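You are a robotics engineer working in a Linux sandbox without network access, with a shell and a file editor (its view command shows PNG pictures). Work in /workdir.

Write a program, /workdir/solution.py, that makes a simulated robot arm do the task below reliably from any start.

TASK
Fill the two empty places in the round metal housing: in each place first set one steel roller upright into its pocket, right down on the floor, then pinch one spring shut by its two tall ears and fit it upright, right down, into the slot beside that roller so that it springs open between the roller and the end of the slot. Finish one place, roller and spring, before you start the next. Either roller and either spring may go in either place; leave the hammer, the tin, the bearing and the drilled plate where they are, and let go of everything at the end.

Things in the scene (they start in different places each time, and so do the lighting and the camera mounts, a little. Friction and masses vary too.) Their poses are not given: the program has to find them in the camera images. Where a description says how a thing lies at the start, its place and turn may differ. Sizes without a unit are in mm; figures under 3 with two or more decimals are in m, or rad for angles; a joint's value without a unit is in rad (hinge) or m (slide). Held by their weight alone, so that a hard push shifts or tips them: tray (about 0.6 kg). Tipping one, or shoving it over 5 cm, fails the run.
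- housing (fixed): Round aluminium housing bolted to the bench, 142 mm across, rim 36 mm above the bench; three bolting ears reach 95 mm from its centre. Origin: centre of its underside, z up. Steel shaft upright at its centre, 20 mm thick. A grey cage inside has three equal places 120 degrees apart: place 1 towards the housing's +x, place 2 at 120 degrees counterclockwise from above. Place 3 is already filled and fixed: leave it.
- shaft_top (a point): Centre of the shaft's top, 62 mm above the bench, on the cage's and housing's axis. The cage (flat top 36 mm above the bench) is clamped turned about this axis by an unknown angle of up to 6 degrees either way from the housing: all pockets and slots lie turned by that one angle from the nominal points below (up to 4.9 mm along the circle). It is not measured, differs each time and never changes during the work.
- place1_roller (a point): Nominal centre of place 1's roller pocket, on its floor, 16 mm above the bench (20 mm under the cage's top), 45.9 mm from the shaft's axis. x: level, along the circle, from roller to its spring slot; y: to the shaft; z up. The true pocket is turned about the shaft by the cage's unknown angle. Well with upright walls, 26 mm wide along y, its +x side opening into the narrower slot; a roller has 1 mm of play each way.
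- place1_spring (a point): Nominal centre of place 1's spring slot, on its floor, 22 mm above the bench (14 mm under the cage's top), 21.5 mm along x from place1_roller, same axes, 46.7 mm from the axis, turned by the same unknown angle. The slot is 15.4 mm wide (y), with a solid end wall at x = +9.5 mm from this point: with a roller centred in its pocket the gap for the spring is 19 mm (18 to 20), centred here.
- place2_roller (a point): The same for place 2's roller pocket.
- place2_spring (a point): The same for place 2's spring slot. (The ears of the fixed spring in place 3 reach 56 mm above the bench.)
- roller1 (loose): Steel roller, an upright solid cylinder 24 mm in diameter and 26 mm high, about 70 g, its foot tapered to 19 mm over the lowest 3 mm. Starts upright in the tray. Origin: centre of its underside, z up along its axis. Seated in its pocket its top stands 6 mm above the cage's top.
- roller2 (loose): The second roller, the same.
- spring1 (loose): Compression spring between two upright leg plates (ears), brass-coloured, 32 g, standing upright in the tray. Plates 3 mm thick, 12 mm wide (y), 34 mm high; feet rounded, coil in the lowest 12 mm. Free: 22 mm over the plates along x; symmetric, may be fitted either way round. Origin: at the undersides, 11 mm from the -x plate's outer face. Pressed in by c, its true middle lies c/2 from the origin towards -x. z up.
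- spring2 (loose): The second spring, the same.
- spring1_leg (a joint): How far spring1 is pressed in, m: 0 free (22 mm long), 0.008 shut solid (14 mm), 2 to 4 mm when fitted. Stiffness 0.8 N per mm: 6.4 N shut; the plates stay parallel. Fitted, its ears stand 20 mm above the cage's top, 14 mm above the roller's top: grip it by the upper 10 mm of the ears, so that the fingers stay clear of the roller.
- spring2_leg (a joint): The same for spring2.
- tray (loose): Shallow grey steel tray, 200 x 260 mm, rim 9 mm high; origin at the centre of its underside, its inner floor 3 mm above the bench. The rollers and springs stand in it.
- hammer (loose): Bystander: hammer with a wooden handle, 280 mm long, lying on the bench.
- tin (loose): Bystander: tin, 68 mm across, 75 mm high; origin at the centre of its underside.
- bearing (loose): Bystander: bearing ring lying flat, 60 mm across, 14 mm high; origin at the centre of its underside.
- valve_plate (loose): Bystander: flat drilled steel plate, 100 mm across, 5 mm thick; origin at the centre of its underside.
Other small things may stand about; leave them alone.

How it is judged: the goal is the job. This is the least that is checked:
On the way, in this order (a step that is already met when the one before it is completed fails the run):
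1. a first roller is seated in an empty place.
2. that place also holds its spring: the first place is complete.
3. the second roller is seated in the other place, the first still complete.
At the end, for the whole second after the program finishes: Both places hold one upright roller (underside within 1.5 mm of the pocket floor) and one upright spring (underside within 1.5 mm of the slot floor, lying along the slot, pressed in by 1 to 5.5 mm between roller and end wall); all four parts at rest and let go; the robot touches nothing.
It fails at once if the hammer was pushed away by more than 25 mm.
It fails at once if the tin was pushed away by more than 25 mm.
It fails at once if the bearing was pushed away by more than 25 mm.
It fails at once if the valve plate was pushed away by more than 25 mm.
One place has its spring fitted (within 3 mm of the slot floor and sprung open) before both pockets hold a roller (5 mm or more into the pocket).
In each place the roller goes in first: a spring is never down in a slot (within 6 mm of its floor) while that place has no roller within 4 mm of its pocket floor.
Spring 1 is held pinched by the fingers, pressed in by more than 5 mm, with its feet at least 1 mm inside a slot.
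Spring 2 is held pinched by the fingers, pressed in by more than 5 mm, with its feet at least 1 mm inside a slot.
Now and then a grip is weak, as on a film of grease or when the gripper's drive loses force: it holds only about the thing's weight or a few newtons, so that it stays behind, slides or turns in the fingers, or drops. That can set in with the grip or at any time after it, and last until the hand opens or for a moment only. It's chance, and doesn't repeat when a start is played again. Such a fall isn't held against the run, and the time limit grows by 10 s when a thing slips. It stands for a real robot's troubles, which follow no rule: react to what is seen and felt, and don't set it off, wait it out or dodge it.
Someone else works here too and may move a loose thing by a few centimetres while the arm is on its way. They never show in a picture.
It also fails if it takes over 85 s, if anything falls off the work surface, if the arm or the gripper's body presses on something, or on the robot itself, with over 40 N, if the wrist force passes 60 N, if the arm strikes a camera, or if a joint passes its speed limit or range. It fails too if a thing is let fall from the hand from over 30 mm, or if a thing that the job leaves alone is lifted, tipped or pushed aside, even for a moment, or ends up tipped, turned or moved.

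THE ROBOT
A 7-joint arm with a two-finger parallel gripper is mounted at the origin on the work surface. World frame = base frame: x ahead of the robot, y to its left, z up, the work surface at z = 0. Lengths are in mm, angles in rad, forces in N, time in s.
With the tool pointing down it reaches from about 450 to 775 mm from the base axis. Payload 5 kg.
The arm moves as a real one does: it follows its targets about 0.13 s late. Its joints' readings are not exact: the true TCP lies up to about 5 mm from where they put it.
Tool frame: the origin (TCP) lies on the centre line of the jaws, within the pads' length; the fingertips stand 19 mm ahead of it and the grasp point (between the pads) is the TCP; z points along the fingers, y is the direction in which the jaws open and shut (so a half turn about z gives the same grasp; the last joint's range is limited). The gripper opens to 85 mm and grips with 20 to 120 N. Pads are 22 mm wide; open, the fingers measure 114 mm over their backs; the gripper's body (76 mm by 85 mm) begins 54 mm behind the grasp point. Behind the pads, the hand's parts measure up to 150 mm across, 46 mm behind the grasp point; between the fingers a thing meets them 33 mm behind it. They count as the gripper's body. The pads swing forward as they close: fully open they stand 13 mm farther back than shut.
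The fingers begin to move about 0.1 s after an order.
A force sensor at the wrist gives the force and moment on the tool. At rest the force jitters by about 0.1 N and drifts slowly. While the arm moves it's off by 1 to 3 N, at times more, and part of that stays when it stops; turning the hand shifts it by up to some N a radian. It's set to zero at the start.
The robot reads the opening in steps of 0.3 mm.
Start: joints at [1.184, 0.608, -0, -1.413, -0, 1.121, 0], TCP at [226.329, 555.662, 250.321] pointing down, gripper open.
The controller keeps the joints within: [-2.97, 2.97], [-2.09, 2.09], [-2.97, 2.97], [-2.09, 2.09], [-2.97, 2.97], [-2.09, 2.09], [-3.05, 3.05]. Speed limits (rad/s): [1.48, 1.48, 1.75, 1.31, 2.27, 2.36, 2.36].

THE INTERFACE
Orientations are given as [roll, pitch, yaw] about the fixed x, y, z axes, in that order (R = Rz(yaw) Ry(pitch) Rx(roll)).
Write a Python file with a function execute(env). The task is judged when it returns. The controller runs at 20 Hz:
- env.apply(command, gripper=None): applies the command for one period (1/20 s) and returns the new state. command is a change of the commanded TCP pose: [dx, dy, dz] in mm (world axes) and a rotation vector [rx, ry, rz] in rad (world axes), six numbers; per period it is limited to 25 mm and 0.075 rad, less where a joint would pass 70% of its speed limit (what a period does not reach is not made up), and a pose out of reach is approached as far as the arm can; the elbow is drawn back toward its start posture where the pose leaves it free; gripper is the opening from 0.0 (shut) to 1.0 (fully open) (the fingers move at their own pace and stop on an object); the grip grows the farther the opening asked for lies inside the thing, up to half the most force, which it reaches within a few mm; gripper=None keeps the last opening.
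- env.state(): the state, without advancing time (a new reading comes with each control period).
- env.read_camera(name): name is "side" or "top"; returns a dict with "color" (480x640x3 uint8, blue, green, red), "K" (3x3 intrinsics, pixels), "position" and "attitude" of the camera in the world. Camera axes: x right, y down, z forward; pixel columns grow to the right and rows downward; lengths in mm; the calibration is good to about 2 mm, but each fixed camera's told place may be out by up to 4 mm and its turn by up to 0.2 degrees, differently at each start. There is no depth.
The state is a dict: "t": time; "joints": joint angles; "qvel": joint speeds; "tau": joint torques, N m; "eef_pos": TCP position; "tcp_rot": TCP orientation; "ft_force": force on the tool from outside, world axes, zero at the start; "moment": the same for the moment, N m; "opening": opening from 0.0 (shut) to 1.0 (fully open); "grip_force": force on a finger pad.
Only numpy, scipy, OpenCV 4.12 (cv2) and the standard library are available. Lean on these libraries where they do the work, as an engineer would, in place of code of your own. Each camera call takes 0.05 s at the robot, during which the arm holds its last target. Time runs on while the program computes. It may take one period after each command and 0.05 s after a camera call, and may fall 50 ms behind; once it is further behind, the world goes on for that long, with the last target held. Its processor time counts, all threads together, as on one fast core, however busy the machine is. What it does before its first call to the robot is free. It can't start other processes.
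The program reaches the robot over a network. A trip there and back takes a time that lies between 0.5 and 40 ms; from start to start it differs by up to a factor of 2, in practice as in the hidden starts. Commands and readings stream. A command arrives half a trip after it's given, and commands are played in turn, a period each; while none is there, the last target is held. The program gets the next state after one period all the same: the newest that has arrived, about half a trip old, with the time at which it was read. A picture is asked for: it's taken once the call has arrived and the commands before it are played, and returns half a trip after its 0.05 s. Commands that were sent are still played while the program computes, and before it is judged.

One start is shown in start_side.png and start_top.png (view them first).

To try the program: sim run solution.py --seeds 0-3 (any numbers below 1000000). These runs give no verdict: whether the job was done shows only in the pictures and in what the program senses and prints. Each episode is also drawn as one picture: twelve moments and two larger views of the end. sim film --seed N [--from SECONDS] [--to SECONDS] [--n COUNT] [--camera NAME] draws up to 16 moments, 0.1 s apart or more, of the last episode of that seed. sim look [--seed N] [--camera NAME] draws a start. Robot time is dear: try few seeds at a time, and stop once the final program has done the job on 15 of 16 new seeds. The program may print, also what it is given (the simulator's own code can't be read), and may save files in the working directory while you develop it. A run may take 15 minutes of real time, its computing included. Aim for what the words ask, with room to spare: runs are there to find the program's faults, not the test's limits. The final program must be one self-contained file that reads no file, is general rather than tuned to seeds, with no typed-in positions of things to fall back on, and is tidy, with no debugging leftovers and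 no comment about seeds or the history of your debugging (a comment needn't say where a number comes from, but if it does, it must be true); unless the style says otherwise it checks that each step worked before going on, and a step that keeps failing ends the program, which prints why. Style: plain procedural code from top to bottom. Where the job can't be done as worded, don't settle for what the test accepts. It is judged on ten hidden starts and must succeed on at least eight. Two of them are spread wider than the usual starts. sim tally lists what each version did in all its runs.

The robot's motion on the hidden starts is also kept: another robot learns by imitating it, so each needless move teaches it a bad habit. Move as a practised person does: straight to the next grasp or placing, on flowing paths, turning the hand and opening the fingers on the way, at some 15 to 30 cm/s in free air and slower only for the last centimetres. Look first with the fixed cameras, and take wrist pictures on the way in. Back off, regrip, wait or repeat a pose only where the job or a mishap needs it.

View /workdir/start_side.png

View /workdir/start_top.png

```bash
cd /workdir; ls -la; sim --help; sim run --help; sim look --help; sim film --help; python3 -V; nproc
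```

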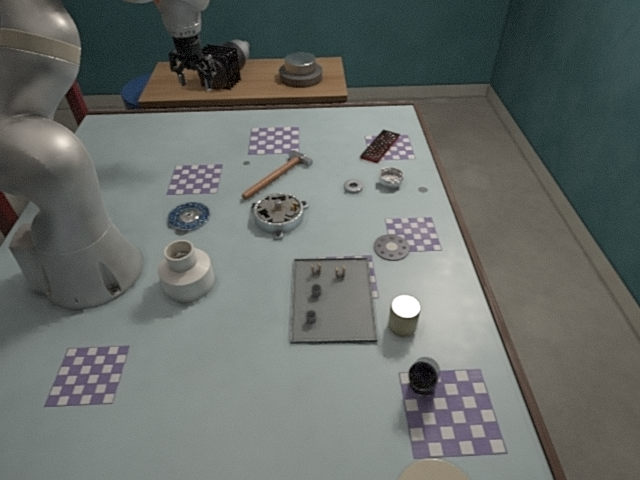

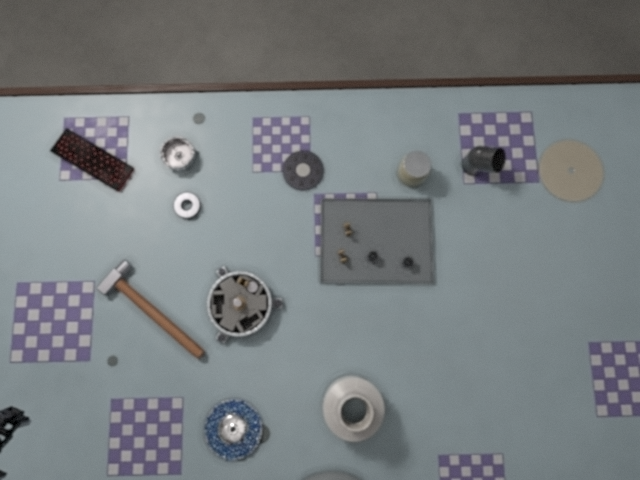

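```text
total 776
drwxr-xr-x  3 agent agent   4096 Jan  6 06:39 .
drwxr-xr-x 23 root  root    4096 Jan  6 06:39 ..
drwxr-xr-x  2 agent agent   4096 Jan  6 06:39 pics
-rw-r--r--  1 agent agent 424016 Jan  1  1970 start_side.png
-rw-r--r--  1 agent agent 355244 Jan  1  1970 start_top.png
usage: sim [-h] {run,look,film,tally} ...

positional arguments:
  {run,look,film,tally}

options:
  -h, --help            show this help message and exit
usage: sim run [-h] [--seeds SEEDS] [--film] program

positional arguments:
  program

options:
  -h, --help     show this help message and exit
  --seeds SEEDS
  --film
usage: sim look [-h] [--seed SEED] [--camera CAMERA]

options:
  -h, --help       show this help message and exit
  --seed SEED
  --camera CAMERA
usage: sim film [-h] [--seed SEED] [--from START] [--to STOP] [--n N]
                [--camera CAMERA]

options:
  -h, --help       show this help message and exit
  --seed SEED
  --from START
  --to STOP
  --n N
  --camera CAMERA
Python 3.13.15
4
```

```bash
cd /workdir; ls pics; mkdir -p d; cat > grab.py <<'E'
import numpy as np, cv2, pickle, time, os
def execute(env):
    s=env.state(); print(s)
    out={'state':s}
    for n in ('top','side'):
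        out[n]=[env.read_camera(n) for _ in range(4)]
        c=out[n][0]; print(n,c.keys(),c['K'],c['position'],c['attitude'])
    print(env.state()['t'])
    k=len(os.listdir('d'))
    pickle.dump(out,open('d/g_%d_%d.pkl'%(k,int(abs(out['top'][0]['position'][0])*1000)),'wb'))
E
sim run grab.py --seeds 0-1; ls d pics; sim tally
```

```text
seed 0: ran (1.82 s)
  peaks (forces smoothed over 0.04 s; joint_speed as a share of its limit): {'wrist_N': 0.05, 'joint_speed': 0.0}
  printed:
    {'t': 0.0, 'joints': array([ 1.18399472e+00,  6.07797193e-01,  1.01859646e-05, -1.41319769e+00,
            3.85179460e-08,  1.12058695e+00,  9.88575707e-06]), 'qvel': array([-3.83418456e-03, -1.56376210e-03, -3.22045498e-03, -1.72306956e-05,
            1.71978419e-03,  6.26057025e-03,  5.97399172e-04]), 'tau': array([-4.27272500e-03, -5.82750799e+01, -5.40802451e-01,  2.38261415e+01,
           -6.43481900e-01,  1.37665229e-02,  6.07523487e-03]), 'eef_pos': array([226.32897319, 555.66761592, 250.32361206]), 'tcp_rot': array([-3.14158680e+00, -1.08251039e-05,  1.18399318e+00]), 'ft_force': array([0., 0., 0.]), 'moment': array([-0.00263328, -0.0017033 , -0.00396087]), 'grip_force': 0.0, 'opening': 1.001592505854801}
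    top dict_keys(['color', 'K', 'position', 'attitude']) [[533.89941255   0.         313.11521037]
     [  0.         533.89941255 229.65972636]
     [  0.           0.           1.        ]] [ 406.97683625    2.7836056  1214.01183302] [-2.95379384e+00 -1.78235718e-03 -1.57666807e+00]
    side dict_keys(['color', 'K', 'position', 'attitude']) [[458.48251175   0.         326.05911948]
     [  0.         458.48251175 237.52390821]
     [  0.           0.           1.        ]] [ 566.64011961 -823.13094152  874.86482351] [-2.34501701 -0.00735251 -0.06705762]
    0.5083
seed 1: ran (1.82 s)
  peaks (forces smoothed over 0.04 s; joint_speed as a share of its limit): {'wrist_N': 0.05, 'joint_speed': 0.0}
  printed:
    {'t': 0.0, 'joints': array([ 1.18400115e+00,  6.07803088e-01,  1.21579225e-06, -1.41320409e+00,
            1.85551473e-06,  1.12060396e+00, -2.82781133e-06]), 'qvel': array([-0.0032695 , -0.00012968,  0.00414689,  0.00332339,  0.00220451,
            0.00332944,  0.00170371]), 'tau': array([-3.38017608e-03, -5.82684385e+01, -5.37609682e-01,  2.38340473e+01,
           -6.37565815e-01,  1.63172903e-02,  5.97124822e-03]), 'eef_pos': array([226.32644528, 555.65965461, 250.31776949]), 'tcp_rot': array([-3.14159029e+00,  1.84854037e-05,  1.18400417e+00]), 'ft_force': array([0., 0., 0.]), 'moment': array([ 0.00390862, -0.00894275,  0.0026458 ]), 'grip_force': 0.0, 'opening': 1.001592505854801}
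    top dict_keys(['color', 'K', 'position', 'attitude']) [[533.89941255   0.         313.11521037]
     [  0.         533.89941255 229.65972636]
     [  0.           0.           1.        ]] [ 391.94436672   12.60118521 1236.65922068] [-2.94593097  0.00346107 -1.59067659]
    side dict_keys(['color', 'K', 'position', 'attitude']) [[458.48251175   0.         326.05911948]
     [  0.         458.48251175 237.52390821]
     [  0.           0.           1.        ]] [ 566.15101985 -808.59413385  889.04281975] [-2.3559059   0.01954853 -0.09109257]
    0.5167
2 run
d:
g_0_406976.pkl
g_1_391944.pkl

pics:
version 1, grab.py: 2 runs, on seeds 0-1; peak wrist force 0 N, highest fall 0 mm, largest shift of a thing to be left alone 0 mm
The program as it stands hasn't run.
```

```bash
cd /workdir; sim run grab.py --seeds 2-9 | grep -v '^  ' ; ls d pics; cat > v.py <<'E'
import pickle,glob,cv2,numpy as np
fs=sorted(glob.glob('d/g_*'),key=lambda f:int(f.split('_')[1]))
ims=[]
for f in fs:
    d=pickle.load(open(f,'rb'))
    ims.append(d['top'][0]['color'])
    a=np.array([c['color'] for c in d['top']],float); print(a.std(0,ddof=1).mean(), a.mean())
cv2.imwrite('o1.png',np.vstack([np.hstack(ims[i:i+3]) for i in (1,4,7)]))
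d=pickle.load(open(fs[0],'rb'))
a=np.mean([c['color'] for c in d['top']],0).astype(np.uint8)
b=np.mean([c['color'] for c in d['side']],0).astype(np.uint8)
cv2.imwrite('o2.png',np.vstack([cv2.resize(a[190:350,190:450],None,fx=6,fy=6,interpolation=cv2.INTER_CUBIC),cv2.resize(b[180:350,190:450],None,fx=6,fy=6,interpolation=cv2.INTER_CUBIC)]))
E
python3 v.py
```

View /workdir/o1.png

View /workdir/o2.png

```text
seed 2: ran (1.82 s)
seed 3: ran (1.83 s)
seed 4: ran (1.77 s)
seed 5: ran (1.78 s)
seed 6: ran (1.81 s)
seed 7: ran (1.82 s)
seed 8: ran (1.83 s)
seed 9: ran (1.83 s)
8 run
d:
g_0_406976.pkl
g_1_391944.pkl
g_2_392590.pkl
g_3_400859.pkl
g_4_414882.pkl
g_5_401620.pkl
g_6_389243.pkl
g_7_428910.pkl
g_8_422902.pkl
g_9_400005.pkl

pics:
1.2403319776498767 133.93520724826388
1.3265251859639997 132.90210720486112
1.3296785906559974 123.26669949001736
1.4030438096926174 113.27419514973958
1.3228375045834284 124.33259114583333
1.4890229779924893 113.40691975911459
1.2568850412334385 129.78123345269097
1.565209936941467 111.15754150390624
1.714426054242683 107.84077799479167
1.3976071795362885 128.3852685546875
```

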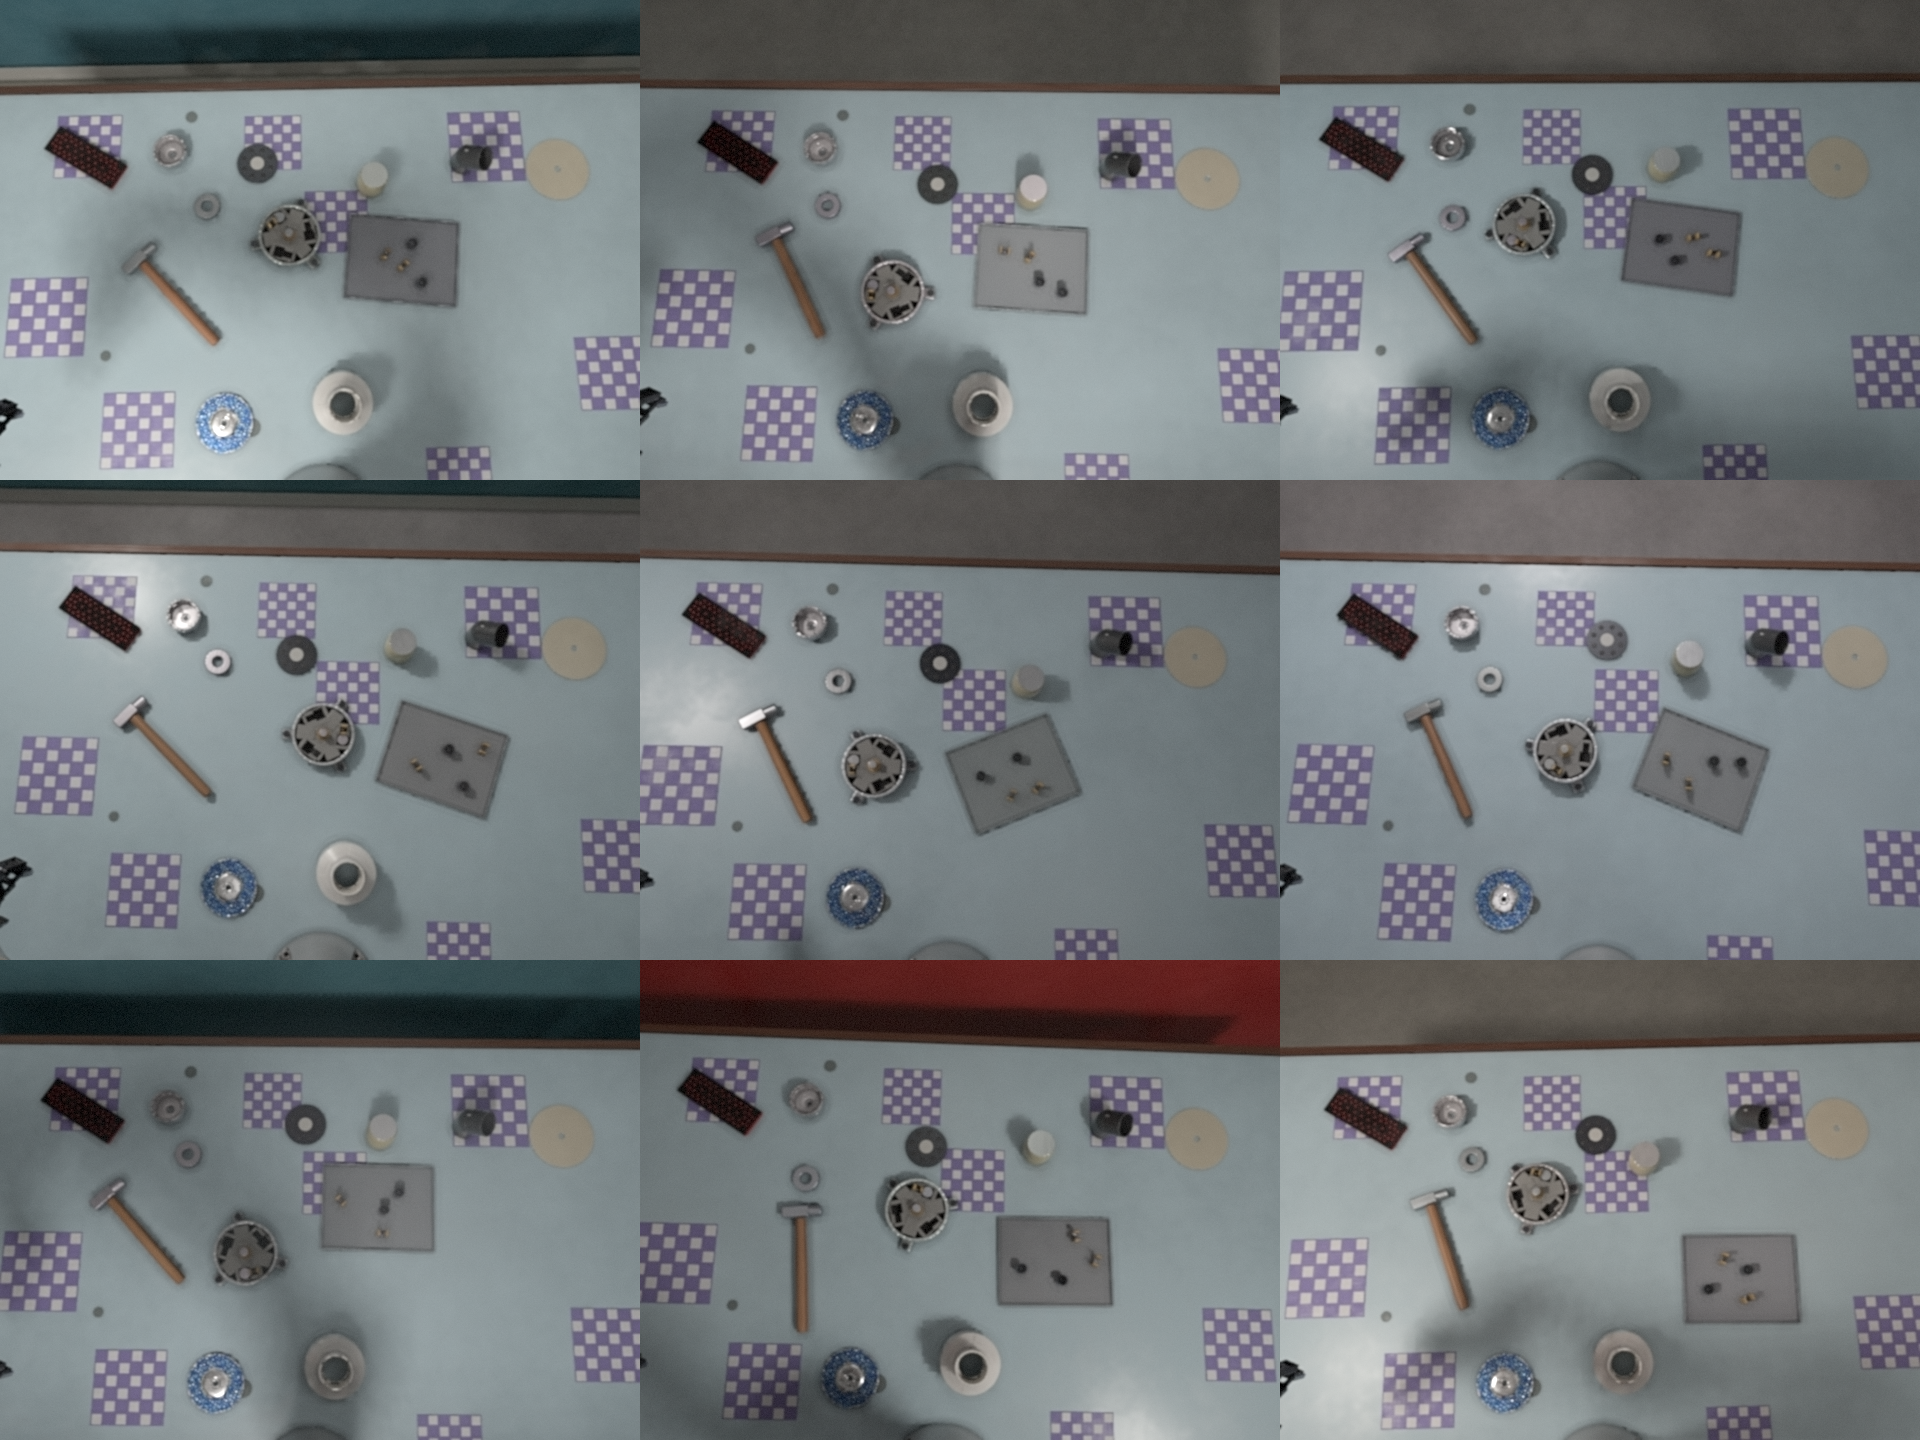

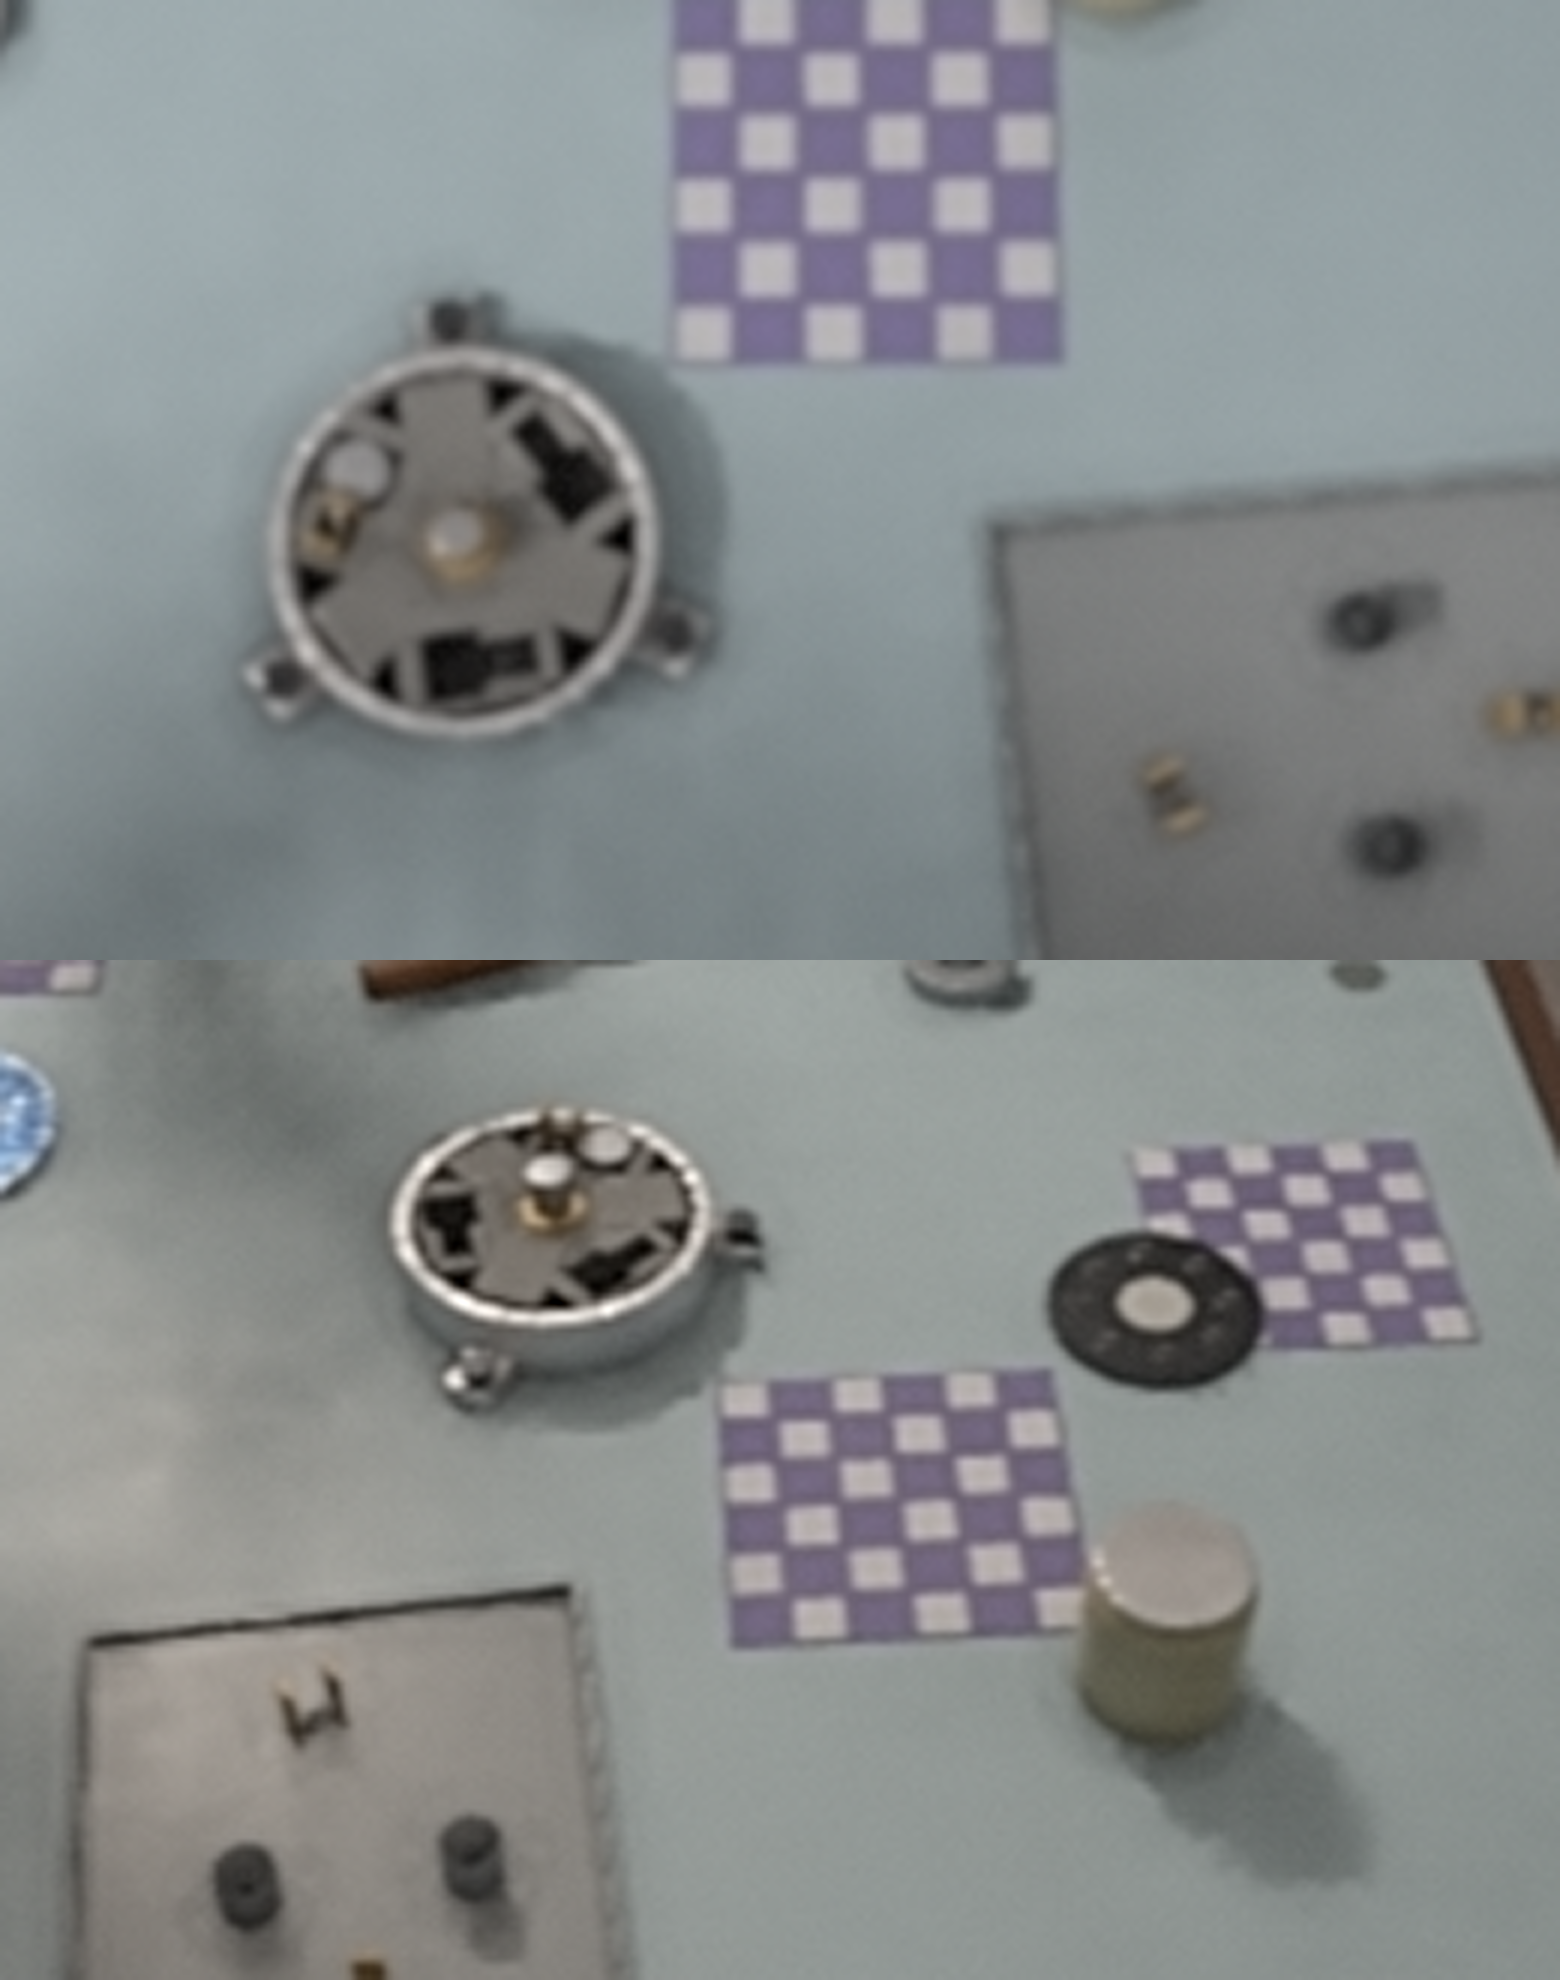

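```bash
cd /workdir; cat > vis0.py <<'E'
import pickle,glob,cv2,numpy as np
from scipy.spatial.transform import Rotation as Rot
fs=sorted(glob.glob('d/g_*'),key=lambda f:int(f.split('_')[1]))
D=[pickle.load(open(f,'rb')) for f in fs]
def P(c):
    R=Rot.from_euler('xyz',c['attitude']).as_matrix()
    return c['K']@np.c_[R.T,-R.T@c['position']]
def rect(c,img,ctr,z,half,res,ang=0):
    n=int(2*half/res)+1
    cs,sn=np.cos(ang),np.sin(ang)
    A=np.array([[cs,-sn,ctr[0]],[sn,cs,ctr[1]],[0,0,z],[0,0,1]])@np.array([[res,0,-half],[0,res,-half],[0,0,1]])
    return cv2.warpPerspective(img,P(c)@A,(n,n),flags=cv2.INTER_CUBIC|cv2.WARP_INVERSE_MAP)
def avg(d,n): return np.mean([c['color'] for c in d[n]],0).astype(np.float32)
def cage(res,half,ang):
    n=int(2*half/res)+1; s=4
    im=np.zeros((n*s,n*s),np.float32)
    for k in (0,1):
        a=ang+k*2*np.pi/3; R=np.array([[np.cos(a),-np.sin(a)],[np.sin(a),np.cos(a)]])
        p=np.array([(32,-22),(58,-22),(58,3),(52.7,3),(52.7,22),(37.3,22),(37.3,3),(32,3)])@R.T
        cv2.fillPoly(im,[np.round(((p+half)/res*s+(s-1)/2)*16).astype(np.int32)],-1,shift=4)
    im=cv2.resize(im,(n,n),interpolation=cv2.INTER_AREA)
    g=np.arange(n)*res-half; r=np.hypot(*np.meshgrid(g,g))
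    im[(r>65)&(r<71)]=1
    return cv2.GaussianBlur(im,(0,0),2/res)
if __name__=='__main__':
    acc={'top':[],'side':[]};poses=[]
    for d in D:
        row=[]
        for n in acc:
            c=d[n][0];g=cv2.cvtColor(avg(d,n),cv2.COLOR_BGR2GRAY)
            im=rect(c,g,(560,50),36,300,2)
            best=max((cv2.minMaxLoc(cv2.matchTemplate(im,cage(2,72,a),cv2.TM_CCOEFF_NORMED))[1::2]+(a,) for a in np.radians(np.arange(0,360,5))))
            ctr=np.array(best[1])*2+72-300+np.array([560,50]);a=best[2]
            for it in range(2):
                im=rect(c,g,ctr,36,76,.25,a)
                b=max((cv2.minMaxLoc(cv2.matchTemplate(im,cage(.25,72,x),cv2.TM_CCOEFF_NORMED))[1::2]+(x,) for x in np.radians(np.arange(-4,4.1,1)/(1+3*it))))
                o=np.array(b[1])*.25-4; ctr=ctr+np.array([[np.cos(a),-np.sin(a)],[np.sin(a),np.cos(a)]])@o; a+=b[2]
            print(n,round(best[0],2),round(b[0],2),ctr.round(1),np.degrees(a).round(1),end=' | ')
            acc[n].append(rect(c,avg(d,n),ctr,36,100,.2,a))
        print()
    cv2.imwrite('o1.png',np.hstack([np.mean(acc[n],0)*1.4 for n in acc]))
    cv2.imwrite('o2.png',np.vstack([np.hstack([cv2.resize(x,(380,380)) for x in acc[n][i:i+5]]) for n in acc for i in (0,5)]))
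E
python3 vis0.py
```

View /workdir/o1.png

View /workdir/o2.png

```text
top 0.74 0.76 [518.6 102.9] 188.8 | side 0.77 0.79 [513.9 101. ] 188.3 | 
top 0.68 0.69 [620.1  67.4] 160.2 | side 0.6 0.6 [623.6  56.4] 159.8 | 
top 0.66 0.69 [490.1 153.8] 204.8 | side 0.54 0.55 [489.4 152.8] 205.2 | 
top 0.63 0.65 [637.3 161.7] 277.2 | side 0.7 0.72 [637.1 163.2] 277.8 | 
top 0.64 0.69 [557.5   4.6] 25.2 | side 0.66 0.67 [558.3   3.3] 25.2 | 
top 0.67 0.68 [504.1 178.3] 207.8 | side 0.73 0.73 [502.3 178.5] 207.8 | 
top 0.69 0.71 [535.1  84.7] 264.8 | side 0.59 0.6 [534.3  86.7] 265.2 | 
top 0.67 0.65 [492.  147.6] 312.5 | side 0.51 0.51 [494.9 150. ] 313.2 | 
top 0.7 0.72 [581.7  74.4] 101.8 | side 0.61 0.63 [580.3  69.6] 101.8 | 
top 0.63 0.64 [633.  135.7] 104.5 | side 0.64 0.65 [623.8 135.9] 104.8 | 
[ WARN:0@9.438] global loadsave.cpp:1063 imwrite_ Unsupported depth image for selected encoder is fallbacked to CV_8U.
```

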